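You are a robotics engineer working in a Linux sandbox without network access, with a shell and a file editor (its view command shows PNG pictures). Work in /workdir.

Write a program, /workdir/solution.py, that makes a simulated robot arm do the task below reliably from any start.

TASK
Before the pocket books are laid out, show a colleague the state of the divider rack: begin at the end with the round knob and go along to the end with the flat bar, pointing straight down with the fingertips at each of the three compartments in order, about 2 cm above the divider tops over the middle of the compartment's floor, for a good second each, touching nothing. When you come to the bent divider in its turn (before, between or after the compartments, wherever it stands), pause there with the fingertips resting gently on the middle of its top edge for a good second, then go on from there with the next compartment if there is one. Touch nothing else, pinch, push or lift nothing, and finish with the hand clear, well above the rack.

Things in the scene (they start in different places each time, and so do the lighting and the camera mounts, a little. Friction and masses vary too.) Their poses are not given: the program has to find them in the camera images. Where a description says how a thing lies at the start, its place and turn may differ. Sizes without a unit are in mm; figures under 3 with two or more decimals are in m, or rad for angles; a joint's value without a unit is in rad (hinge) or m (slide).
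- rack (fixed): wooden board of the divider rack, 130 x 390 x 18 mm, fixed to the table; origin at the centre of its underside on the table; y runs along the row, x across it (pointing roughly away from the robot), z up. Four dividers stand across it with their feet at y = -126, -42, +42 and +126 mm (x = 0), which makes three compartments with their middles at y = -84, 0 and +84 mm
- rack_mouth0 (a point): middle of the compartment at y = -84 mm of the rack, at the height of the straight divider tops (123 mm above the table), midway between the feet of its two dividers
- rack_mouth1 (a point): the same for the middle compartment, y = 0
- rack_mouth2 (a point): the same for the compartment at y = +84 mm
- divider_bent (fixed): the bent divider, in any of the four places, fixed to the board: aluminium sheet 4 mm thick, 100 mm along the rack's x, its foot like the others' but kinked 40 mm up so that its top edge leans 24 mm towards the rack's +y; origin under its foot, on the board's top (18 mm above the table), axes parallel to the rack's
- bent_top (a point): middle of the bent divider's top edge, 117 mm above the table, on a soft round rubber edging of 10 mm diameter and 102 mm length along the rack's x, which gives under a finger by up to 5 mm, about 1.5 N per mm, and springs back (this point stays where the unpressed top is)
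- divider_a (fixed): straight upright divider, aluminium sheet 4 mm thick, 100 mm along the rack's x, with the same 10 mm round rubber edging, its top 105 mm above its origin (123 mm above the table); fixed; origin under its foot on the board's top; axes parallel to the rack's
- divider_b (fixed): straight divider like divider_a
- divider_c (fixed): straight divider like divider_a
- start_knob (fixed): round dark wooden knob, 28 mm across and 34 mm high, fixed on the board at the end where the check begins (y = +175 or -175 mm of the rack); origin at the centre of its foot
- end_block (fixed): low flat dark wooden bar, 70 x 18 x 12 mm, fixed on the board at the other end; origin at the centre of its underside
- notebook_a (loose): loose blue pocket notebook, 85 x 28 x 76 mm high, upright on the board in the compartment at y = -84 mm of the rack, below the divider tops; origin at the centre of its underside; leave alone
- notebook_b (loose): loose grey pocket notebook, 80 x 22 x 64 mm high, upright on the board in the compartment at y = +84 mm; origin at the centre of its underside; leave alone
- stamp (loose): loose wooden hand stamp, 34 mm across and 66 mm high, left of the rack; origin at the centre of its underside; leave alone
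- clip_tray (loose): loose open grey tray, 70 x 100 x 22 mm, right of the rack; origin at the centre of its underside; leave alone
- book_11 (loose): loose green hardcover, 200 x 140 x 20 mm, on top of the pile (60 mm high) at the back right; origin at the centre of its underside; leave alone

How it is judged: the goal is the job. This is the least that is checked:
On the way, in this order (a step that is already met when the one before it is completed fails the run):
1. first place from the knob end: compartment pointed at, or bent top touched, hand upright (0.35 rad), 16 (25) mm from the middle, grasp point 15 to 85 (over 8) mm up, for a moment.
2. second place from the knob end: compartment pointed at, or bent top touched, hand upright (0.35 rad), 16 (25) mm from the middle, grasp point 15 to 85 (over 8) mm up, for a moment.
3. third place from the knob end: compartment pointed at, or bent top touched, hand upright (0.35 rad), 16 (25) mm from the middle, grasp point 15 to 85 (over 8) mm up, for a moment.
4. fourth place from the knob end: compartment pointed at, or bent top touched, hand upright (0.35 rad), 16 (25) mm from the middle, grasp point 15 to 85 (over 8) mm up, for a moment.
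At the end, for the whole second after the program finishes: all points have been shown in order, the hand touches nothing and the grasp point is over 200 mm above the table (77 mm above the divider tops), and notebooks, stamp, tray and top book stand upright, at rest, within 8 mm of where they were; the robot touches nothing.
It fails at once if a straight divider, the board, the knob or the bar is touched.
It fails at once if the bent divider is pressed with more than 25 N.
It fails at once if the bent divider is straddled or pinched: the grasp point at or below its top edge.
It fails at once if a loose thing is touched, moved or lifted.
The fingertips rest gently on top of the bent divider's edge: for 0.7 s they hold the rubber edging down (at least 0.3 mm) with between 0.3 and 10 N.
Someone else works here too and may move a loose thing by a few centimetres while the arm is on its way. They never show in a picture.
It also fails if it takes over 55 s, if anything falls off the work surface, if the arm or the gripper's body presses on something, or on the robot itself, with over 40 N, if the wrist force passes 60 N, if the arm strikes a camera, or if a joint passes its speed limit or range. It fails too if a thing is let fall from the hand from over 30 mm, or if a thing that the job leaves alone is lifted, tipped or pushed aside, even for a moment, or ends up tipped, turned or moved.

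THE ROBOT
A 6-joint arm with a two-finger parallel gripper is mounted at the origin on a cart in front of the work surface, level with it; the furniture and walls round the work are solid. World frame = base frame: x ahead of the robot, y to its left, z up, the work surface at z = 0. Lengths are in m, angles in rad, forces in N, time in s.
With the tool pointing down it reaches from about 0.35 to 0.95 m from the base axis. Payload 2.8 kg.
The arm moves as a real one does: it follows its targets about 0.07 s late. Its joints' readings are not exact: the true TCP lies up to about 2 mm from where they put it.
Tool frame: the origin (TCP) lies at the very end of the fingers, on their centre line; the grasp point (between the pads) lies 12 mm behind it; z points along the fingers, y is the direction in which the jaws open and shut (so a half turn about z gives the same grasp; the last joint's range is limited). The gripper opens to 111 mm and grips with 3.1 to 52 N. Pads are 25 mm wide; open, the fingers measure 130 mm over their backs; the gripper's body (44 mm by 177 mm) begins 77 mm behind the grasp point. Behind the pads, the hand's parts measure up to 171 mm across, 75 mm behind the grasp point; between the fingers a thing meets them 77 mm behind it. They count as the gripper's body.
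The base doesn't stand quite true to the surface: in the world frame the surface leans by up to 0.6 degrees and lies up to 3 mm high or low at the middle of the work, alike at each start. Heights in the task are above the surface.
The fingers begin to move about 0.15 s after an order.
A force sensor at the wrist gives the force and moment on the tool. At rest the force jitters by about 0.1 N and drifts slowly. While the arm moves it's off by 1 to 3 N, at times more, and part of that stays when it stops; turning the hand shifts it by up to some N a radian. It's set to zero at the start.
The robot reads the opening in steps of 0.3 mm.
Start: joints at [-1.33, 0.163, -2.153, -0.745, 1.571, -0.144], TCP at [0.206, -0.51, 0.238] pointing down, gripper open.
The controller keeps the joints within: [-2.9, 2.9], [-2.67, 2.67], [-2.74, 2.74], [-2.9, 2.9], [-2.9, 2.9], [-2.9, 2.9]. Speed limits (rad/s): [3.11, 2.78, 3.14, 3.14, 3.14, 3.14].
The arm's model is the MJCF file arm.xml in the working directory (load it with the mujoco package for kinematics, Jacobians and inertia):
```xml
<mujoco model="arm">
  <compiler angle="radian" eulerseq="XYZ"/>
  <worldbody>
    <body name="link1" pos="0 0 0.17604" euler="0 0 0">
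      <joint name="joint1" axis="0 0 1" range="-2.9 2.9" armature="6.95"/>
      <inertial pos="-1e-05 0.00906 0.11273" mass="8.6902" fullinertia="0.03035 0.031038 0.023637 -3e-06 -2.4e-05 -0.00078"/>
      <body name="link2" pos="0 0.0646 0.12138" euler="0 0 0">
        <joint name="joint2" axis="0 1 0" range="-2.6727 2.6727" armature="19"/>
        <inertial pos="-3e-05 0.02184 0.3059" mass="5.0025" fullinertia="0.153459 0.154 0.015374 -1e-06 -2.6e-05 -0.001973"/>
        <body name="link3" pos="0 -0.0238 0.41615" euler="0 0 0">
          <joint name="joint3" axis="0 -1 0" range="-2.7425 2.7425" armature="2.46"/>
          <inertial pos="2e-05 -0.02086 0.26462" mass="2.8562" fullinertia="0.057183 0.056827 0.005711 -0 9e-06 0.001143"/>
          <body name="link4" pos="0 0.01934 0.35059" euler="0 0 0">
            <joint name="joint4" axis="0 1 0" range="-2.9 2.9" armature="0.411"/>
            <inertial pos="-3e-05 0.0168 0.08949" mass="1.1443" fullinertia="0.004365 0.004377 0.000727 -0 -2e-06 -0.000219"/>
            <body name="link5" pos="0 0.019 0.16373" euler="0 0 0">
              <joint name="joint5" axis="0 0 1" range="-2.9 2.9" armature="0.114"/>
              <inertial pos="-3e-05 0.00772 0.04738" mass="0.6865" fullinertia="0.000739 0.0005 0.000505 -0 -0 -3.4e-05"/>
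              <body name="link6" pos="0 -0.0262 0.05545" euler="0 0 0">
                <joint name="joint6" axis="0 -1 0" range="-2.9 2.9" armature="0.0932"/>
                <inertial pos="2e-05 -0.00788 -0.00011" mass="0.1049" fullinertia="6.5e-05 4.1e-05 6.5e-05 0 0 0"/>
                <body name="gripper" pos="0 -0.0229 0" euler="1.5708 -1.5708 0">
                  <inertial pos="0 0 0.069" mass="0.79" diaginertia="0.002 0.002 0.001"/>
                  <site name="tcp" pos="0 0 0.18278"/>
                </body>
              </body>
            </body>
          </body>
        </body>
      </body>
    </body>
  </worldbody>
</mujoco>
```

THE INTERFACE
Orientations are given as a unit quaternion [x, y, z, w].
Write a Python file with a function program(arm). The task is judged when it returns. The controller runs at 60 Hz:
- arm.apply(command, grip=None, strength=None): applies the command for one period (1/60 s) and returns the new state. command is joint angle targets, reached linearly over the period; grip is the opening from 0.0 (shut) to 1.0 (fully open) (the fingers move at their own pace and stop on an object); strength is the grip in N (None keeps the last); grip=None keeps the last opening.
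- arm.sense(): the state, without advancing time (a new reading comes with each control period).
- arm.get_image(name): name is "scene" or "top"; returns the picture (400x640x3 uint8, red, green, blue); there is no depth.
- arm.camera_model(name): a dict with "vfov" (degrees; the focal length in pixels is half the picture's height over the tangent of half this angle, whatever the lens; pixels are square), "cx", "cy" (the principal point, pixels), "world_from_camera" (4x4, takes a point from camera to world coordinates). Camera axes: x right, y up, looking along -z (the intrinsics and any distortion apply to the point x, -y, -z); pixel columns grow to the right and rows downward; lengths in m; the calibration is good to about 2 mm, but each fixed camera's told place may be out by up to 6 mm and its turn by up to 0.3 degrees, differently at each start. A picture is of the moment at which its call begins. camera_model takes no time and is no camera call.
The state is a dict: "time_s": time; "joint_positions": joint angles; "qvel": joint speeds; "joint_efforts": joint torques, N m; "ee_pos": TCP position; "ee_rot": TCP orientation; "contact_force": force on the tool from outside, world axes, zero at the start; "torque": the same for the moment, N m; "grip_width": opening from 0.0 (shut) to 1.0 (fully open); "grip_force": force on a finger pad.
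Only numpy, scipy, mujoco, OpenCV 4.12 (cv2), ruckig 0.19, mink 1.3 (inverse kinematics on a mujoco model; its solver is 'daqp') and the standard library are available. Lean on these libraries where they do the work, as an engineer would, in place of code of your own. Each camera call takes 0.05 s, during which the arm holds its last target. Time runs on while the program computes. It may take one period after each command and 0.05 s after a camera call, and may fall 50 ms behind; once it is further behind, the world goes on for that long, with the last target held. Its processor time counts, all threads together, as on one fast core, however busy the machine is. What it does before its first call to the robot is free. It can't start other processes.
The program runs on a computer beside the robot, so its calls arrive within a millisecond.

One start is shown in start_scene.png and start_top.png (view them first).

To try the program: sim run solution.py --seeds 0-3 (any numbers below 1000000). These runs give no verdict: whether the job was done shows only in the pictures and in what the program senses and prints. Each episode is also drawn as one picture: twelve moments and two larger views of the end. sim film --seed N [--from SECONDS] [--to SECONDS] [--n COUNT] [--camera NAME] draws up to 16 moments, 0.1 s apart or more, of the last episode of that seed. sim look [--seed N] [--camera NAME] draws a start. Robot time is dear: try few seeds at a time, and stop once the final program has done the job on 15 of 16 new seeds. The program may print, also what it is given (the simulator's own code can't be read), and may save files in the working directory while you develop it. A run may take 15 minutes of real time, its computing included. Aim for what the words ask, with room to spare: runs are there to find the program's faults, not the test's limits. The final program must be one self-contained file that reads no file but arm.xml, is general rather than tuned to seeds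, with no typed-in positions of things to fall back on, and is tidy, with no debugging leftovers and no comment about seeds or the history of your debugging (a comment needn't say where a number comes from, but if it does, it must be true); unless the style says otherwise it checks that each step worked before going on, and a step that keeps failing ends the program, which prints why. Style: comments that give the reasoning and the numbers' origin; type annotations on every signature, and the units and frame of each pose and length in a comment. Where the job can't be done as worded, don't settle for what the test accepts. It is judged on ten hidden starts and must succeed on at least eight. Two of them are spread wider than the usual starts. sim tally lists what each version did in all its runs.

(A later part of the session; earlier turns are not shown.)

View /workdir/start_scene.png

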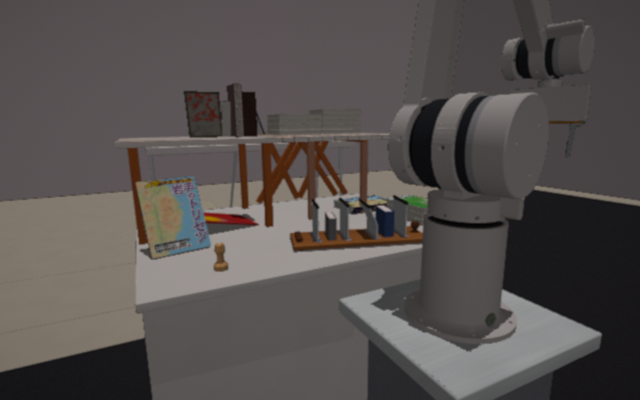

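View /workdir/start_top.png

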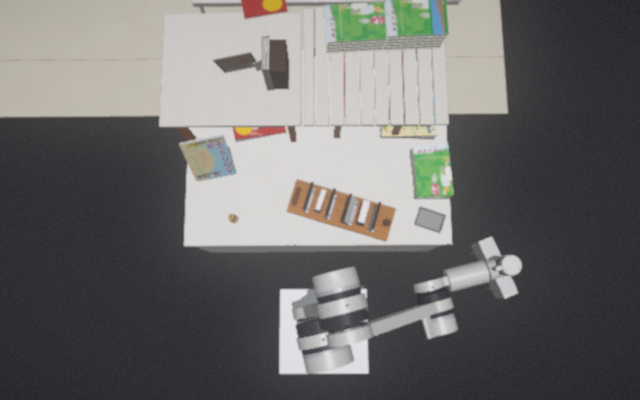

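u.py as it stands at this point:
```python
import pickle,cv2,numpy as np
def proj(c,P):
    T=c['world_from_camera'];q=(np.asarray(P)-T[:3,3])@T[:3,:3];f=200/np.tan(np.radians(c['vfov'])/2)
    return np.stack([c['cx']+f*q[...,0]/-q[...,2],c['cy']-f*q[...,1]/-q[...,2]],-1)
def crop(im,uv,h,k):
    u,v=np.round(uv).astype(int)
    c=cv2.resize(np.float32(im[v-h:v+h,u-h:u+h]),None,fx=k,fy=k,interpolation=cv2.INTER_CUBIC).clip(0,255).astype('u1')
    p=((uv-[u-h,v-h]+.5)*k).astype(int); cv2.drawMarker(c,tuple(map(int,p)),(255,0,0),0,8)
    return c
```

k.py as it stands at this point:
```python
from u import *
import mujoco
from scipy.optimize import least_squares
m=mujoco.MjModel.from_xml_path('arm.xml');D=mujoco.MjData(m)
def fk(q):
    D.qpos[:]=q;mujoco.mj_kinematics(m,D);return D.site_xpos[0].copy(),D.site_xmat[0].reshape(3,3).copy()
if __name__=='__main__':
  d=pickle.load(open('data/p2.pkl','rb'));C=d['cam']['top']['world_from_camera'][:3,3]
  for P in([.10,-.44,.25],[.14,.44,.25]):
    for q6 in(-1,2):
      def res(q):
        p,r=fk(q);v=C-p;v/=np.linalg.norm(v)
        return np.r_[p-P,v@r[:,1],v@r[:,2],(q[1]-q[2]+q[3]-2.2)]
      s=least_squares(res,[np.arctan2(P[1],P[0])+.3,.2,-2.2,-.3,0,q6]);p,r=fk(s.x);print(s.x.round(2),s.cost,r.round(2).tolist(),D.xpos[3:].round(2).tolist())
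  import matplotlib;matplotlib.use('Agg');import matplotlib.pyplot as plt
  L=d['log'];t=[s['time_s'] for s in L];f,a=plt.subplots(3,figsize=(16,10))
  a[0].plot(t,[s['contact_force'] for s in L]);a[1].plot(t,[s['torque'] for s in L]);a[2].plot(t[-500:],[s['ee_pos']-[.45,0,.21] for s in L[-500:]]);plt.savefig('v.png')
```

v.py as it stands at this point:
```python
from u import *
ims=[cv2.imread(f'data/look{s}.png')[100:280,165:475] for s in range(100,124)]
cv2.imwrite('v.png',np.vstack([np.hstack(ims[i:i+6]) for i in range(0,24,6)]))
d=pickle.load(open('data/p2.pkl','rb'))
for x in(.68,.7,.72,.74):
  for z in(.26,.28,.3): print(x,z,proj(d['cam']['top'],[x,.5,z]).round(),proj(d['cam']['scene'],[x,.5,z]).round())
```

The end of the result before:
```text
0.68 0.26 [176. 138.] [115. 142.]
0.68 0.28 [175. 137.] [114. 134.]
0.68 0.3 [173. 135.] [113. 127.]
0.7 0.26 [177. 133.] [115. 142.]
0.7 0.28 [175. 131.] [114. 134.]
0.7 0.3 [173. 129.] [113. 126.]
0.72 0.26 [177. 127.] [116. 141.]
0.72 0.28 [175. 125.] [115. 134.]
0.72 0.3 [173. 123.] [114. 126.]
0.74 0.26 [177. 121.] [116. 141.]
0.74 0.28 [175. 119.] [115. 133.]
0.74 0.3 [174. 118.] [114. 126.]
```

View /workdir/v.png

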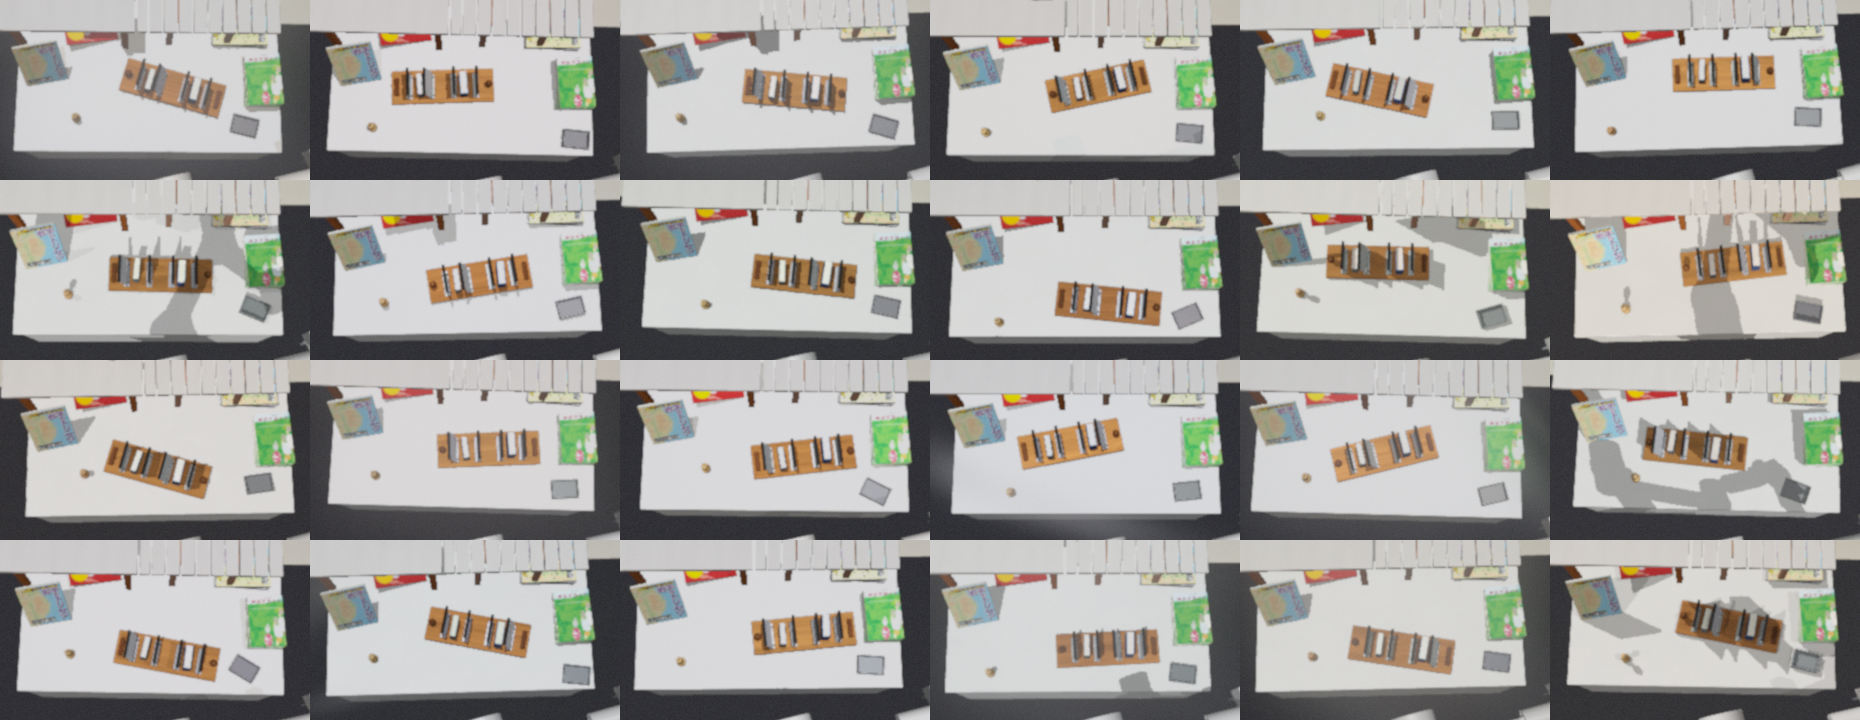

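```bash
cd /workdir; cat > solution.py <<'E'
"""Show the divider rack: point at each compartment and rest on the bent divider, from knob to bar.

1. The top camera's told pose may be 15 mm out at the table, more than the fingertips' half width.
   So the hand first shows its fingers to the camera on both sides of the cart (the dark floor
   there sets them off, the white table doesn't) and the camera's pose is corrected.
2. The board's outline gives the rack's pose; the dark marks on it give the knob end and the bent
   divider.
3. The places are visited in order. The height of the bent divider's top is found by feel.

Lengths are in m, angles in rad, forces in N, times in s. Frames: world (the robot's base), rack
(as in the task), tool (origin at the fingertips, z along the fingers, y across the jaws).
"""
from dataclasses import dataclass, replace
from typing import Any, Callable, Iterator, TypeVar

import cv2
import mink
import mujoco
import numpy as np
import ruckig
from scipy.ndimage import gaussian_filter1d
from scipy.optimize import least_squares
from scipy.spatial.transform import Rotation
from scipy.special import ndtr

Array = np.ndarray
T = TypeVar("T")

PERIOD = 1 / 60
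TRIES = 3                       # attempts at a step before the program gives up

# The rack, from the task's description (m, rack frame).
BOARD_HALF = np.array([0.065, 0.195])
BOARD_TOP = 0.018
DIVIDER_YS = (-0.126, -0.042, 0.042, 0.126)
COMPARTMENT_YS = (-0.084, 0.0, 0.084)
STRAIGHT_TOP = 0.123
BENT_TOP = 0.117
BENT_LEAN = 0.024
EDGING_RADIUS = 0.005
END_Y = 0.175                   # knob and bar stand at + and - this
KNOB_RADIUS, KNOB_HEIGHT = 0.014, 0.034
BAR_HALF, BAR_HEIGHT = np.array([0.035, 0.009]), 0.012
EDGING_STIFFNESS = 1500.0       # N/m

# Fingertip positions at which the hand shows itself (m, world): right and left of the cart, short
# of the table, and high enough for the swing between them to pass 0.1 m above the rack.
SHOW_POINTS = (np.array([0.10, -0.44, 0.25]), np.array([0.18, 0.44, 0.25]))
# The hand is turned down here (m, world), well short of the shelf behind the rack.
TURN_POINT = np.array([0.42, 0.15, 0.27])
# Middle of each open finger from the tool's centre line (m): 111 mm inside, 130 mm over the backs.
FINGER_OFFSET = (0.111 + 0.130) / 4

# Heights of the fingertips above the table (m).
POINT_HEIGHT = STRAIGHT_TOP + 0.020
CLEAR_HEIGHT = 0.26             # 60 mm more than the task asks for at the end
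# The bent top's height is uncertain by the table's 3 mm, its lean (2 mm) and the arm's 2 mm.
FEEL_RANGE = 0.008
FEEL_SPEED = 0.004              # m/s; slow enough for the force reading to stay within 0.5 N
TOUCH_FORCE = 1.2               # well above that error
REST_FORCE = 2.7                # 1.8 mm into an edging that gives 5 mm
REST_BAND = (1.2, 5.0)          # 0.8 to 3.3 mm into it
BUMP_FORCE = 10.0               # in free motion the reading is off by 1 to 3 N, at times more
DWELL = 1.5                     # "a good second"
SETTLE = 0.35                   # five times the arm's lag
# Angle between the jaws' direction and the row. The gripper's long body has to stay nearly parallel
# to the shelf behind the rack; the skew lays the seam between the shut fingers across the edging,
# so that both fingertips rest on it even 5 mm off centre (12.5 mm half pad width * sin 25 deg).
JAW_SKEW = np.radians(25)


class StepFailed(Exception):
    """A step did not work; the message says why."""


def retry(step: Callable[[], T], name: str) -> T:
    """Run a step until it works, at most TRIES times."""
    for _ in range(TRIES):
        try:
            return step()
        except StepFailed as failure:
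            print(f"{name}: {failure}")
    raise StepFailed(f"{name} failed {TRIES} times")


def grid(xs: Array, ys: Array, z: float) -> Array:
    """Points (len(xs), len(ys), 3) on a level plane, in the arguments' units and frame."""
    x, y = np.meshgrid(xs, ys, indexing="ij")
    return np.stack([x, y, np.full_like(x, z)], axis=-1)


def to_world(pose: Array, points: Array) -> Array:
    """Take points (..., 3) in m from the rack frame to the world; pose is x, y (m) and yaw."""
    return points @ Rotation.from_euler("z", pose[2]).as_matrix().T + [pose[0], pose[1], 0.0]


# ------------------------------------------------------------------------------------------ vision

@dataclass(frozen=True)
class Camera:
    focal: float                # pixels
    centre: Array               # principal point, pixels
    position: Array             # m, world
    rotation: Array             # 3x3, world from camera

    @staticmethod
    def from_model(model: dict[str, Any], rows: int) -> "Camera":
        pose = np.asarray(model["world_from_camera"])
        return Camera(rows / 2 / np.tan(np.radians(model["vfov"]) / 2),
                      np.array([model["cx"], model["cy"]]), pose[:3, 3], pose[:3, :3])

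    def project(self, points: Array) -> Array:
        """Pixel (column, row) of points (..., 3) in m, world."""
        local = (points - self.position) @ self.rotation
        return self.centre + self.focal * local[..., :2] * [1, -1] / -local[..., 2:]

    def sample(self, image: Array, points: Array) -> Array:
        """The image's values at a grid (n, m, 3) of points in m, world."""
        return cv2.remap(image, self.project(points).astype(np.float32), None, cv2.INTER_CUBIC,
                         borderMode=cv2.BORDER_REPLICATE)


@dataclass(frozen=True)
class Sighting:
    tcp: Array                  # m, world, by the joints' readings
    pixel: Array                # where the camera saw it


@dataclass(frozen=True)
class Rack:
    pose: Array                 # x, y (m, world) and yaw
    knob_side: int              # sign of the knob's y in the rack frame
    bent: int                   # index into DIVIDER_YS


def find_fingertips(camera: Camera, image: Array, tcp: Array, tool: Array) -> Array:
    """Pixel of the TCP, with the open hand face-on to the camera over a darker background.

    tcp (m, world) and tool (3x3, world from tool) are what the joints say. Two blurred bars, the
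    fingers, are fitted to the picture as it appears in the tool's y-z plane.
    """
    # The window (m, tool) holds the outer 45 mm of the fingers even if the camera is 25 mm out.
    step = 0.0015
    y, z = np.meshgrid(np.arange(-0.095, 0.095, step), np.arange(-0.045, 0.035, step))
    patch = camera.sample(image.mean(axis=2), tcp + y[..., None] * tool[:, 1] + z[..., None] * tool[:, 2])

    def bars(middle: float, tip: float, offset: float, half_width: float, blur: float) -> Array:
        across = np.abs(y - middle) - offset
        return ((ndtr((across + half_width) / blur) - ndtr((across - half_width) / blur))
                * ndtr((tip - z) / blur))

    def misfit(shape: Array) -> Array:
        # Finger brightness and a sloping background (glare) enter linearly.
        terms = np.stack([bars(*shape), np.ones_like(y), y, z], axis=-1).reshape(-1, 4)
        return terms @ np.linalg.lstsq(terms, patch.ravel(), rcond=None)[0] - patch.ravel()

    half_width, blur = 0.005, 0.003     # m: starting values, half a finger and about a pixel
    shifts = np.arange(-0.024, 0.025, 0.003)
    middle = max(shifts, key=lambda s: np.sum(bars(s, 0.0, FINGER_OFFSET, half_width, blur) * patch))
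    fit = least_squares(misfit, [middle, 0.0, FINGER_OFFSET, half_width, blur], x_scale=0.001,
                        bounds=([-0.03, -0.03, 0.05, 0.002, 0.001], [0.03, 0.03, 0.07, 0.008, 0.008]))
    middle, tip, offset = fit.x[:3]
    explained = 1 - np.var(fit.fun) / np.var(patch)
    if explained < 0.8 or abs(offset - FINGER_OFFSET) > 0.003:
        raise StepFailed(f"no clear view of the fingers (fit {explained:.2f}, {2e3 * offset:.0f} mm apart)")
    return camera.project(tcp + middle * tool[:, 1] + tip * tool[:, 2])


def correct_camera(told: Camera, sightings: list[Sighting]) -> Camera:
    """The likeliest camera pose, given the told one and where the fingertips were seen."""
    # Standard deviations: half of the stated 6 mm and 0.3 degrees; a sighting is good to about
    # 1 mm (the joints' readings), which is 0.3 pixels.
    shift_sd, turn_sd, pixel_sd = 0.003, np.radians(0.15), 0.3

    def moved(change: Array) -> Camera:
        return replace(told, position=told.position + shift_sd * change[:3],
                       rotation=Rotation.from_rotvec(turn_sd * change[3:]).as_matrix() @ told.rotation)

    def misfit(change: Array) -> Array:
        camera = moved(change)
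        return np.concatenate([(camera.project(s.tcp) - s.pixel) / pixel_sd for s in sightings] + [change])

    fit = least_squares(misfit, np.zeros(6))
    worst = pixel_sd * np.abs(fit.fun[:-6]).max()
    if worst > 1.2:             # pixels; 4 mm
        raise StepFailed(f"the sightings of the hand disagree by {worst:.1f} pixels")
    return moved(fit.x)


def guess_board(camera: Camera, image: Array) -> Array:
    """Rough rack pose (x, y in m, world; yaw): the board-sized patch of orange with none round it."""
    step = 0.004
    xs, ys = np.arange(0.25, 0.85, step), np.arange(-0.55, 0.55, step)   # m, world: the table in reach
    red, green, blue = cv2.split(camera.sample(image, grid(xs, ys, BOARD_TOP)))
    orange = ((red > 1.25 * green) & (red > 1.6 * blue)).astype(np.float32)
    span = step * np.arange(-58, 59)
    best_score, best = -np.inf, np.zeros(3)
    for yaw in np.radians(np.arange(-60, 61, 2)):       # the rack's x points roughly away
        local = to_world(np.array([0.0, 0.0, -yaw]), grid(span, span, 0.0))
        outside = (np.abs(local[..., :2]) - BOARD_HALF).max(axis=-1)
        # Only the rim counts: dividers and notebooks hide much of the middle.
        rim, surround = (outside > -0.016) & (outside <= 0), (outside > 0) & (outside <= 0.016)
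        kernel = (rim / rim.sum() - surround / surround.sum()).astype(np.float32)
        _, score, _, (j, i) = cv2.minMaxLoc(cv2.filter2D(orange, -1, kernel, borderType=cv2.BORDER_CONSTANT))
        if score > best_score:
            best_score, best = score, np.array([xs[i], ys[j], yaw])
    if best_score < 0.3:        # 1 would be an unbroken orange rim
        raise StepFailed(f"no board in the picture (score {best_score:.2f})")
    return best


def fit_board(camera: Camera, image: Array, pose: Array) -> Array:
    """Refine the rack pose (x, y in m, world; yaw) on the board's four edges."""
    # Red minus blue is large on the wood and nil on the table, in light and shadow alike.
    wood = image[..., 0] - image[..., 2]
    step = 0.0005
    offsets = np.arange(-0.012, 0.012, step)            # m, outwards from the expected edge
    points, normals, halves = [], [], []                # per edge point: m, world; rack frame; m
    for axis, sign in ((0, 1), (0, -1), (1, 1), (1, -1)):
        normal, tangent = sign * np.eye(3)[axis], np.eye(3)[1 - axis]
        along = np.arange(0.010 - BOARD_HALF[1 - axis], BOARD_HALF[1 - axis] - 0.010, 0.003)
        edge = BOARD_HALF[axis] * normal + along[:, None] * tangent
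        # Where the camera sees the board's side, dimmer than its top, the edge shows at half height.
        middle, beyond = to_world(pose, np.outer([BOARD_HALF[axis], 1.0], normal))
        edge[:, 2] = BOARD_TOP / 2 if (camera.position - middle) @ (beyond - middle) > 0 else BOARD_TOP
        probes = to_world(pose, edge[:, None] + offsets[:, None] * normal)
        fall = -gaussian_filter1d(camera.sample(wood, probes), 0.002 / step, axis=1, order=1, mode="nearest")
        clear = fall.max(axis=1) > 0.5 * np.median(fall.max(axis=1))    # else hidden by a divider
        for probe, profile in zip(probes[clear], fall[clear]):
            points.append(probe[profile.argmax()])
            normals.append(normal)
            halves.append(BOARD_HALF[axis])

    def misfit(guess: Array) -> Array:
        # The fourth unknown is the margin (m) by which blur grows or shrinks the outline.
        outwards = to_world(np.array([0.0, 0.0, guess[2]]), np.array(normals))
        return np.sum((np.array(points) - [guess[0], guess[1], 0.0]) * outwards, axis=1) - halves - guess[3]

    fit = least_squares(misfit, [*pose, 0.0], loss="cauchy", f_scale=0.0015)
    on_edge = np.mean(np.abs(fit.fun) < 0.003)
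    if on_edge < 0.65 or abs(fit.x[3]) > 0.004:
        raise StepFailed(f"the board's outline doesn't fit ({on_edge:.0%} on it, margin {1e3 * fit.x[3]:.1f} mm)")
    return fit.x[:3]


def find_bent(camera: Camera, image: Array, pose: Array) -> int:
    """Index of the divider whose black edging lies at the leaning place, not above its foot."""
    brightness = image.max(axis=2)

    def edging(y: float, top: float) -> float:
        line = grid(np.linspace(-0.045, 0.045, 25), np.array([y]), top - EDGING_RADIUS)
        return float(np.log(camera.sample(brightness, to_world(pose, line)).clip(1)).mean())

    # Log brightness ratios: positive if the leaning place is the darker one.
    scores = np.array([edging(y, STRAIGHT_TOP) - edging(y + BENT_LEAN, BENT_TOP) for y in DIVIDER_YS])
    second, best = np.sort(scores)[-2:]
    if best < 0 or best - second < 0.3:
        raise StepFailed(f"no single bent divider stands out (scores {scores.round(2)})")
    return int(scores.argmax())


def find_knob(camera: Camera, image: Array, pose: Array) -> int:
    """Sign of the rack's y at the knob: each end is matched with a dark disc and a dark bar."""
    red = np.ascontiguousarray(image[..., 0])   # the channel in which light and dark wood differ most
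    step = 0.002
    xs, ys = np.arange(-0.050, 0.051, step), np.arange(-0.016, 0.0161, step)    # m, from the end's middle
    flat = grid(xs, ys, 0.0)[..., :2]
    disc = np.linalg.norm(flat, axis=-1) < KNOB_RADIUS
    bar = (np.abs(flat) < BAR_HALF).all(axis=-1)

    def match(side: int, shape: Array, height: float) -> float:
        patch = camera.sample(red, to_world(pose, grid(xs, side * END_Y + ys, BOARD_TOP + height)))
        template = cv2.GaussianBlur(shape.astype(np.float32), (0, 0), 0.003 / step)
        return float(np.corrcoef(-patch.ravel(), template.ravel())[0, 1])

    def roundness(side: int) -> float:
        return match(side, disc, KNOB_HEIGHT - KNOB_RADIUS) - match(side, bar, BAR_HEIGHT)

    lead = roundness(1) - roundness(-1)
    if abs(lead) < 0.15:
        raise StepFailed(f"knob and bar can't be told apart (lead {lead:.2f})")
    return 1 if lead > 0 else -1


def find_rack(camera: Camera, image: Array) -> Rack:
    # The table fills most of the middle of the picture's bright part and is white: this undoes
    # the light's tint.
    bright = image[image.mean(axis=2) > np.percentile(image.mean(axis=2), 80)]
    image = (image * (220.0 / np.median(bright, axis=0))).astype(np.float32)
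    pose = guess_board(camera, image)
    for _ in range(2):          # the second pass has the edges in the middle of its probes
        pose = fit_board(camera, image, pose)
    return Rack(pose, find_knob(camera, image, pose), find_bent(camera, image, pose))


# ------------------------------------------------------------------------------------------ motion

def glide(start: Array, goal: Array, speed: float, acceleration: float) -> Iterator[Array]:
    """Jerk-limited straight path from rest to rest, one point per period, in the start's units."""
    n = len(start)
    request, trajectory = ruckig.InputParameter(n), ruckig.Trajectory(n)
    request.current_position, request.target_position = list(start), list(goal)
    request.max_velocity, request.max_acceleration = [speed] * n, [acceleration] * n
    request.max_jerk = [5 * acceleration] * n           # full acceleration after 0.2 s
    request.synchronization = ruckig.Synchronization.Phase
    ruckig.Ruckig(n).calculate(request, trajectory)
    for tick in range(1, int(trajectory.duration / PERIOD) + 2):
        yield np.array(trajectory.at_time(min(tick * PERIOD, trajectory.duration))[0])


class Robot:
    """The arm, with its kinematics and the last joint targets sent."""

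    def __init__(self, arm: Any) -> None:
        model = mujoco.MjModel.from_xml_path("arm.xml")
        self.configuration = mink.Configuration(model)
        # Position outweighs orientation: at a joint limit the hand leans rather than misses.
        self.task = mink.FrameTask("tcp", "site", position_cost=1.0, orientation_cost=0.05)
        self.limits = [mink.ConfigurationLimit(model, min_distance_from_limits=0.03)]
        self.arm = arm
        self.state = arm.sense()
        self.joints = np.array(self.state["joint_positions"])
        self.tool = self.forward(self.joints)[1]        # 3x3, world from tool, kept on straight moves

    def forward(self, joints: Array) -> tuple[Array, Array]:
        """TCP position (m, world) and orientation (3x3, world from tool)."""
        self.configuration.update(joints)
        pose = self.configuration.get_transform_frame_to_world("tcp", "site")
        return pose.translation(), pose.rotation().as_matrix()

    def inverse(self, tcp: Array, seed: Array, rounds: int) -> Array:
        """Joints near the seed that put the TCP at tcp (m, world), turned as self.tool."""
        self.configuration.update(seed)
        self.task.set_target(mink.SE3.from_rotation_and_translation(mink.SO3.from_matrix(self.tool), tcp))
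        for _ in range(rounds):
            change = mink.solve_ik(self.configuration, [self.task], 1.0, "daqp", 1e-6, limits=self.limits)
            self.configuration.integrate_inplace(change, 1.0)
        return self.configuration.q

    def target(self) -> Array:
        """The TCP position last ordered (m, world)."""
        return self.forward(self.joints)[0]

    def send(self, joints: Array, grip: float | None = None) -> Array:
        """Apply joint targets for one period; returns the force on the tool (N, world)."""
        self.joints = joints
        self.state = self.arm.apply(joints, grip)
        return np.array(self.state["contact_force"])

    def step_to(self, tcp: Array) -> Array:
        """One period's small step to tcp (m, world); returns the force on the tool (N, world)."""
        return self.send(self.inverse(tcp, self.joints, 2))

    def hold(self, seconds: float) -> Array:
        """Stand still; returns the forces (N, world), one row per period."""
        return np.array([self.send(self.joints) for _ in range(round(seconds / PERIOD))])

    def swing(self, joints: Array, grip: float) -> None:
        """A move in joint space through free air, at under half the joints' speed limits."""
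        for point in glide(self.joints, joints, 1.3, 2.5):
            self.send(point, grip)
        self.hold(SETTLE)
        if np.abs(self.state["joint_positions"] - joints).max() > 0.02:
            raise StepFailed("the arm didn't reach its joint targets")

    def move(self, tcp: Array, speed: float = 0.2, guarded: bool = True) -> None:
        """A straight move to tcp (m, world) at up to speed (m/s); if guarded it stops at a bump."""
        before = np.array(self.state["contact_force"])
        for point in glide(self.target(), tcp, speed, 0.5):
            if np.linalg.norm(self.step_to(point) - before) > BUMP_FORCE and guarded:
                raise StepFailed("the hand bumped into something")

    def settle_at(self, tcp: Array) -> None:
        """Come to rest and check that the hand is upright at tcp (m, world)."""
        self.hold(SETTLE)
        miss = np.linalg.norm(self.state["ee_pos"] - tcp)
        lean = np.arccos(np.clip(-Rotation.from_quat(self.state["ee_rot"]).as_matrix()[2, 2], -1, 1))
        if miss > 0.003 or lean > 0.2:
            raise StepFailed(f"the hand is {1e3 * miss:.0f} mm from its place and leans {lean:.2f} rad")

    def rise(self, height: float) -> None:
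        """Straight up, away from whatever is touched, to at least height (m, world)."""
        x, y, z = self.target()
        self.move(np.array([x, y, max(z, height)]), guarded=False)

    def picture(self) -> Array:
        """The top camera's view, averaged over three frames against noise."""
        return np.mean([self.arm.get_image("top") for _ in range(3)], axis=0, dtype=np.float32)


# ----------------------------------------------------------------------------------------- the job

def show_pose(robot: Robot, tcp: Array, camera: Camera) -> Array:
    """Joints that hold the hand at tcp (m, world) with its flat side square to the camera."""
    ray = (camera.position - tcp) / np.linalg.norm(camera.position - tcp)
    wrist_pitch = 2.2           # the fourth link slopes down, which keeps the elbow off its limit

    def misfit(joints: Array) -> Array:
        position, tool = robot.forward(joints)
        return np.r_[position - tcp, ray @ tool[:, 1:], joints[1] - joints[2] + joints[3] - wrist_pitch]

    # Start elbow up, with joint 5 at zero: there the hand sticks out level, to the arm's right.
    fit = least_squares(misfit, [np.arctan2(tcp[1], tcp[0]) + 0.3, 0.3, -2.5, -0.6, 0.0, -0.7])
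    if np.abs(fit.fun).max() > 0.001:
        raise StepFailed("found no pose that shows the hand to the camera")
    return fit.x


def survey(robot: Robot) -> Rack:
    """Correct the top camera on the hand, then find the rack with it."""
    told = Camera.from_model(robot.arm.camera_model("top"), robot.arm.get_image("top").shape[0])
    pictures = []

    def sight_hand() -> Sighting:
        tcp, tool = np.array(robot.state["ee_pos"]), Rotation.from_quat(robot.state["ee_rot"]).as_matrix()
        pictures.append(robot.picture())
        return Sighting(tcp, find_fingertips(told, pictures[-1], tcp, tool))

    def sight_rack() -> Rack:
        # The arm's shadow lies elsewhere in each pose: each pixel's brightest value is free of it.
        pictures.append(robot.picture())
        return find_rack(camera, np.max(pictures, axis=0))

    sightings = []
    for point in SHOW_POINTS:
        robot.swing(show_pose(robot, point, told), grip=1.0)
        sightings.append(retry(sight_hand, "finding the hand"))
    camera = correct_camera(told, sightings)
    return retry(sight_rack, "finding the rack")


def turn_hand_down(robot: Robot, rack: Rack) -> None:
    """Bring the shut hand upright to TURN_POINT, turned for the rack."""
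    # Of the two skews, take the one that leaves the body more nearly parallel to the shelf.
    yaw = rack.pose[2] - np.copysign(JAW_SKEW, rack.pose[2])
    robot.tool = Rotation.from_euler("xz", [np.pi, yaw]).as_matrix()
    upright = np.array([np.arctan2(TURN_POINT[1], TURN_POINT[0]), 0.0, -2.3, -0.7, np.pi / 2, 0.0])
    robot.swing(robot.inverse(TURN_POINT, upright, 30), grip=0.0)
    robot.settle_at(TURN_POINT)
    if robot.state["grip_width"] > 0.03:
        raise StepFailed("the fingers didn't shut")


def point_at(robot: Robot, tcp: Array) -> None:
    """Hold the fingertips still at tcp (m, world)."""
    robot.move(tcp)
    robot.settle_at(tcp)
    robot.hold(DWELL)


def rest_on(robot: Robot, top: Array) -> None:
    """Feel down for the edging whose top is expected at top (m, world), and rest on it."""
    up = np.array([0.0, 0.0, 1.0])
    tcp = top + FEEL_RANGE * up
    floor = top[2] - FEEL_RANGE
    try:
        robot.move(tcp, speed=0.05)
        robot.settle_at(tcp)
        zero = robot.hold(0.4)[:, 2].mean()     # the reading keeps an offset from the way here

        recent = [0.0] * 6                      # 0.1 s of readings, against jitter
        while np.mean(recent) < TOUCH_FORCE:
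            if tcp[2] < floor:
                raise StepFailed("felt no edging at the expected height")
            tcp = tcp - FEEL_SPEED * PERIOD * up
            recent = recent[1:] + [robot.step_to(tcp)[2] - zero]

        # Trim the depth by the spring's stiffness, reading the force at rest only.
        for _ in range(4):
            robot.hold(0.2)
            lack = REST_FORCE - (robot.hold(0.2)[:, 2].mean() - zero)
            if abs(lack) < 0.6:
                break
            tcp[2] = max(tcp[2] - np.clip(lack / EDGING_STIFFNESS, -0.001, 0.001), floor - 0.001)
            robot.move(tcp, speed=FEEL_SPEED)

        forces = gaussian_filter1d(robot.hold(DWELL)[:, 2] - zero, 3)
        if forces.min() < REST_BAND[0] or forces.max() > REST_BAND[1]:
            raise StepFailed(f"the force ranged from {forces.min():.1f} to {forces.max():.1f} N")
        print(f"rested on the bent divider with {forces.mean():.1f} N")
    finally:
        robot.rise(POINT_HEIGHT)


def show_rack(robot: Robot, rack: Rack) -> None:
    """Visit the three compartments and the bent divider, from the knob's end to the bar's."""
    bent_y = DIVIDER_YS[rack.bent] + BENT_LEAN
    places = sorted([*COMPARTMENT_YS, bent_y], key=lambda y: -rack.knob_side * y)   # m, rack frame

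    def above(y: float, height: float) -> Array:
        # m, world; the table's own height and lean are small against every clearance here.
        return to_world(rack.pose, np.array([0.0, y, height]))

    robot.move(above(places[0], CLEAR_HEIGHT))
    robot.move(above(places[0], POINT_HEIGHT))
    for y in places:
        if y == bent_y:
            robot.move(above(y, POINT_HEIGHT))
            retry(lambda: rest_on(robot, above(bent_y, BENT_TOP)), "resting on the bent divider")
        else:
            point_at(robot, above(y, POINT_HEIGHT))
            print(f"pointed at the compartment at y = {1e3 * y:+.0f} mm")
    robot.rise(CLEAR_HEIGHT)
    robot.settle_at(above(places[-1], CLEAR_HEIGHT))


def program(arm: Any) -> None:
    robot = Robot(arm)
    try:
        rack = survey(robot)
        print(f"rack at x = {rack.pose[0]:.4f} m, y = {rack.pose[1]:.4f} m, yaw = {rack.pose[2]:.3f} rad; "
              f"knob at its {'+' if rack.knob_side > 0 else '-'}y end; "
              f"bent divider at y = {1e3 * DIVIDER_YS[rack.bent]:+.0f} mm")
        turn_hand_down(robot, rack)
        try:
            show_rack(robot, rack)
        except StepFailed:
            robot.rise(CLEAR_HEIGHT)
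            raise
        print("done: all four places shown, hand clear")
    except StepFailed as failure:
        print(f"stopped: {failure}")
E
cat > t.py <<'E'
from u import *
import solution as S, time
from k import fk,D,m
from scipy.spatial.transform import Rotation as R
d=pickle.load(open('data/p3.pkl','rb'));cam=S.Camera.from_model(d['cam']['top'],400)
print([ (s['grip_width'],s['grip_force']) for s in [x['st'] for x in d['shots']]])
ls=S.least_squares
def spy(*a,**k):
    r=ls(*a,**k);last.append(r);return r
last=[];S.least_squares=spy
for g in(1,2.2):
  for s in d['shots'][1::2]:
    t=time.time();im=(255*(np.mean(s['top'],0)/255)**g).astype('f4');p=S.find_fingertips(cam,im,s['st']['ee_pos'],R.from_quat(s['st']['ee_rot']).as_matrix());print(g,last[-1].x*1e3,last[-1].fun.std(),time.time()-t)
out=[]
for s in range(100,124):
    im=cv2.imread(f'data/look{s}.png')[...,::-1].astype('f4');t=time.time()
    try:r=S.find_rack(cam,im)
    except S.StepFailed as e: print(s,e);continue
    print(s,r,round(last[-1].x[3]*1e3,2),np.mean(abs(last[-1].fun)<.003).round(2),round(time.time()-t,2))
E
python3 t.py
```

```text
[(1.000540735400144, 0.0), (1.000540735400144, 0.0), (0.00549747656813266, 0.0), (1.000540735400144, 0.0), (0.00549747656813266, 0.0)]
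1 [ 6.7510992   5.40927881 60.89971243  5.26239882  2.841233  ] 4.588805477393133 0.053209781646728516
1 [-4.63156563 -1.35648271 60.71843325  5.54457653  2.74474782] 3.5796103666258445 0.046018362045288086
2.2 [ 6.77363114  4.27171332 60.97800977  3.65586996  3.00433147] 4.205731584045459 0.06617474555969238
2.2 [-4.62373759 -2.43703856 60.83384674  4.23319428  2.77674232] 3.363406486342524 0.05089378356933594
100 Rack(pose=array([ 0.53709708, -0.05194266, -0.29498891]), knob_side=1, bent=2) -2.71 1.0 0.28
101 Rack(pose=array([0.54388883, 0.09983522, 0.01812563]), knob_side=-1, bent=2) -3.56 1.0 0.27
102 Rack(pose=array([ 0.52715779, -0.05889076, -0.1034414 ]), knob_side=-1, bent=3) -1.88 1.0 0.27
103 Rack(pose=array([ 0.54350646, -0.03441033,  0.20021959]), knob_side=1, bent=3) -3.44 1.0 0.27
104 Rack(pose=array([ 0.52930343,  0.07306417, -0.22722606]), knob_side=-1, bent=0) -1.58 1.0 0.26
105 Rack(pose=array([ 0.59151579, -0.05584982,  0.02047301]), knob_side=-1, bent=0) -2.77 1.0 0.27
106 Rack(pose=array([ 0.50985812, -0.00579214, -0.0388161 ]), knob_side=-1, bent=3) -2.31 0.99 0.27
107 Rack(pose=array([ 0.49504844, -0.03837696,  0.14778322]), knob_side=1, bent=2) -2.84 1.0 0.27
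108 Rack(pose=array([ 0.50446298, -0.09359034, -0.12607262]), knob_side=-1, bent=1) -2.68 1.0 0.26
109 Rack(pose=array([ 0.39960414, -0.07090456, -0.11464226]), knob_side=-1, bent=2) -2.54 1.0 0.26
110 Rack(pose=array([ 0.55888698,  0.07943201, -0.03784444]), knob_side=1, bent=2) -2.97 1.0 0.26
111 Rack(pose=array([ 0.55144876, -0.0914971 ,  0.10543845]), knob_side=1, bent=1) -1.28 1.0 0.26
112 Rack(pose=array([ 0.45659824,  0.00542664, -0.28552167]), knob_side=-1, bent=1) -2.86 1.0 0.27
113 Rack(pose=array([ 0.5308384 , -0.07367333,  0.02376962]), knob_side=1, bent=3) -3.2 1.0 0.27
114 Rack(pose=array([ 0.50151555, -0.09170643,  0.09903253]), knob_side=-1, bent=3) -2.63 1.0 0.27
115 Rack(pose=array([0.55433785, 0.07060197, 0.17856751]), knob_side=-1, bent=0) -2.54 1.0 0.26
116 Rack(pose=array([0.51658404, 0.05553344, 0.22754282]), knob_side=1, bent=2) -1.59 1.0 0.26
117 Rack(pose=array([ 0.53506696,  0.05092075, -0.12057868]), knob_side=1, bent=3) -3.19 1.0 0.26
118 Rack(pose=array([ 0.43095949, -0.02828525, -0.19918048]), knob_side=-1, bent=3) -3.41 1.0 0.27
119 Rack(pose=array([ 0.52044143, -0.03372489, -0.19930853]), knob_side=1, bent=0) -3.22 1.0 0.26
120 Rack(pose=array([ 0.51499935, -0.09387148,  0.08713745]), knob_side=1, bent=3) -2.92 1.0 0.27
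121 Rack(pose=array([ 0.45708547, -0.06859483,  0.03870202]), knob_side=1, bent=1) -3.56 1.0 0.26
122 Rack(pose=array([ 0.45328346, -0.0089965 , -0.16318067]), knob_side=1, bent=0) -1.89 1.0 0.26
123 Rack(pose=array([ 0.54103069, -0.07642655, -0.21984257]), knob_side=1, bent=2) -2.42 1.0 0.27
```

```bash
cd /workdir; python3 - <<'E'
s=open('solution.py').read()
s=s.replace('''        """The top camera's view, averaged over three frames against noise."""
        return np.mean([self.arm.get_image("top") for _ in range(3)], axis=0, dtype=np.float32)
''','''        """The top camera's view, averaged over three frames against noise, in linear light (0 to 1).

        With the usual gamma of 2.2 undone, blur no longer makes bright things look larger.
        """
        frames = [self.arm.get_image("top") for _ in range(3)]
        return (np.mean(frames, axis=0, dtype=np.float32) / 255) ** 2.2
''')
s=s.replace("(red > 1.25 * green) & (red > 1.6 * blue)","(red > 1.4 * green) & (red > 2.0 * blue)")
s=s.replace(".clip(1))",".clip(0.001))").replace("best - second < 0.3","best - second < 0.5")
s=s.replace('''    # The table fills most of the middle of the picture's bright part and is white: this undoes
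    # the light's tint.
''','''    # The brightest fifth of the picture is white furniture: dividing by it undoes the light's tint.
''').replace("image = (image * (220.0 / np.median(bright, axis=0))).astype(np.float32)","image = image / np.median(bright, axis=0)")
s=s.replace("half_width, blur = 0.005, 0.003 ","half_width, blur = 0.004, 0.003 ")
open('solution.py','w').write(s)
E
cat > t.py <<'E'
from u import *
import sys,time
import solution as S
d=pickle.load(open('data/p3.pkl','rb'));cam=S.Camera.from_model(d['cam']['top'],400)
V={}
def prof(f,e,a):
    if e=='return' and f.f_code.co_name in('guess_board','fit_board','find_bent','find_knob'): V.update(f.f_locals)
out=[]
for s in range(100,124):
    raw=cv2.imread(f'data/look{s}.png')[...,::-1].copy();im=(raw.astype('f4')/255)**2.2
    sys.setprofile(prof)
    try:r=S.find_rack(cam,im)
    except S.StepFailed as e: print(s,e);continue
    finally: sys.setprofile(None)
    print(s,r.pose.round(4),r.knob_side,r.bent,'score %.2f margin %.1f on %.2f lead %.2f'%(V['best_score'],V['fit'].x[3]*1e3,V['on_edge'],V['lead']),V['scores'].round(1))
    g=S.grid(np.arange(.09,-.09,-.001),np.arange(.22,-.22,-.001),.118);c=cam.sample(raw,S.to_world(r.pose,g))
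    for i,y in enumerate(S.DIVIDER_YS):
        y+=.024*(i==r.bent)
        for x in(-.051,0,.051): cv2.circle(c,(round((.22-y)*1e3),round((.09-x)*1e3)),1,(255,0,0) if i==r.bent else (0,255,0),-1)
    cv2.circle(c,(220-r.knob_side*200,10),6,(0,0,255),-1);out.append(c)
cv2.imwrite('v.png',np.vstack([np.hstack(out[i:i+4]) for i in range(0,24,4)])[...,::-1])
E
python3 t.py
```

View /workdir/v.png

```text
100 [ 0.5378 -0.052  -0.2951] 1 2 score 0.68 margin -2.1 on 1.00 lead 0.83 [-0.8 -1.   0.7 -0.9]
101 [0.5443 0.0997 0.0178] -1 2 score 0.73 margin -2.6 on 1.00 lead -0.92 [-1.6 -1.4  1.3 -1.7]
102 [ 0.5279 -0.0588 -0.1034] -1 3 score 0.77 margin -1.2 on 1.00 lead -0.70 [-1.5 -1.6 -1.   1.1]
103 [ 0.544  -0.0343  0.2013] 1 3 score 0.74 margin -2.5 on 1.00 lead 0.97 [-2.4 -2.6 -1.6  1.2]
104 [ 0.5298  0.0731 -0.2266] -1 0 score 0.78 margin -0.7 on 1.00 lead -0.92 [ 2.1 -2.4 -1.5 -2. ]
105 [ 0.5922 -0.0559  0.0207] -1 0 score 0.77 margin -1.9 on 1.00 lead -0.93 [ 2.1 -2.7 -1.7 -2. ]
106 [ 0.5101 -0.0059 -0.0384] -1 3 score 0.79 margin -0.9 on 1.00 lead -0.56 [-2.  -1.5 -1.3  1.8]
107 [ 0.4955 -0.0384  0.1477] 1 2 score 0.81 margin -1.9 on 1.00 lead 0.84 [-2.  -2.2  2.3 -1.9]
108 [ 0.505  -0.0932 -0.1265] -1 1 score 0.76 margin -1.6 on 1.00 lead -1.02 [-1.7  1.5 -1.2 -2.1]
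109 [ 0.4    -0.0704 -0.1148] -1 2 score 0.79 margin -1.4 on 0.98 lead -1.02 [-2.5 -1.8  1.3 -1.8]
110 [ 0.5593  0.0796 -0.039 ] 1 2 score 0.77 margin -1.7 on 0.99 lead 0.58 [-1.5 -1.5  0.9 -1.8]
111 [ 0.5513 -0.0916  0.1053] 1 1 score 0.85 margin -0.0 on 1.00 lead 0.51 [-2.4  1.9 -1.9 -2. ]
112 [ 0.4572  0.0057 -0.2857] -1 1 score 0.78 margin -1.6 on 1.00 lead -0.95 [-1.5  1.6 -2.1 -2.4]
113 [ 0.5312 -0.0738  0.0241] 1 3 score 0.72 margin -2.4 on 1.00 lead 0.88 [-1.8 -1.8 -1.1  0.6]
114 [ 0.502  -0.0918  0.0988] -1 3 score 0.80 margin -1.5 on 1.00 lead -1.02 [-2.6 -2.6 -2.   1.4]
115 [0.5549 0.0708 0.1786] -1 0 score 0.83 margin -1.8 on 1.00 lead -0.90 [ 2.1 -1.9 -1.5 -2.2]
116 [0.517  0.0555 0.2272] 1 2 score 0.75 margin -1.0 on 0.99 lead 1.00 [-1.3 -1.5  1.1 -1.6]
117 [ 0.5354  0.0507 -0.1215] 1 3 score 0.74 margin -1.7 on 1.00 lead 0.64 [-0.8 -1.4 -1.3  2.2]
118 [ 0.4311 -0.0283 -0.1993] -1 3 score 0.74 margin -2.3 on 1.00 lead -0.81 [-2.5 -1.8 -0.8  1.2]
119 [ 0.521  -0.0337 -0.1986] 1 0 score 0.78 margin -2.3 on 1.00 lead 0.90 [ 2.5 -1.8 -1.6 -2.1]
120 [ 0.5154 -0.094   0.0871] 1 3 score 0.77 margin -2.0 on 1.00 lead 1.16 [-2.4 -2.6 -2.4  1.9]
121 [ 0.4573 -0.0685  0.0393] 1 1 score 0.62 margin -2.6 on 1.00 lead 0.90 [-1.3  0.5 -0.5 -0.5]
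122 [ 0.4536 -0.009  -0.163 ] 1 0 score 0.71 margin -1.1 on 0.99 lead 1.06 [ 0.9 -1.  -0.5 -1.2]
123 [ 0.5415 -0.0763 -0.2215] 1 2 score 0.78 margin -0.9 on 1.00 lead 0.64 [-0.9 -1.6  1.9 -1.6]
```

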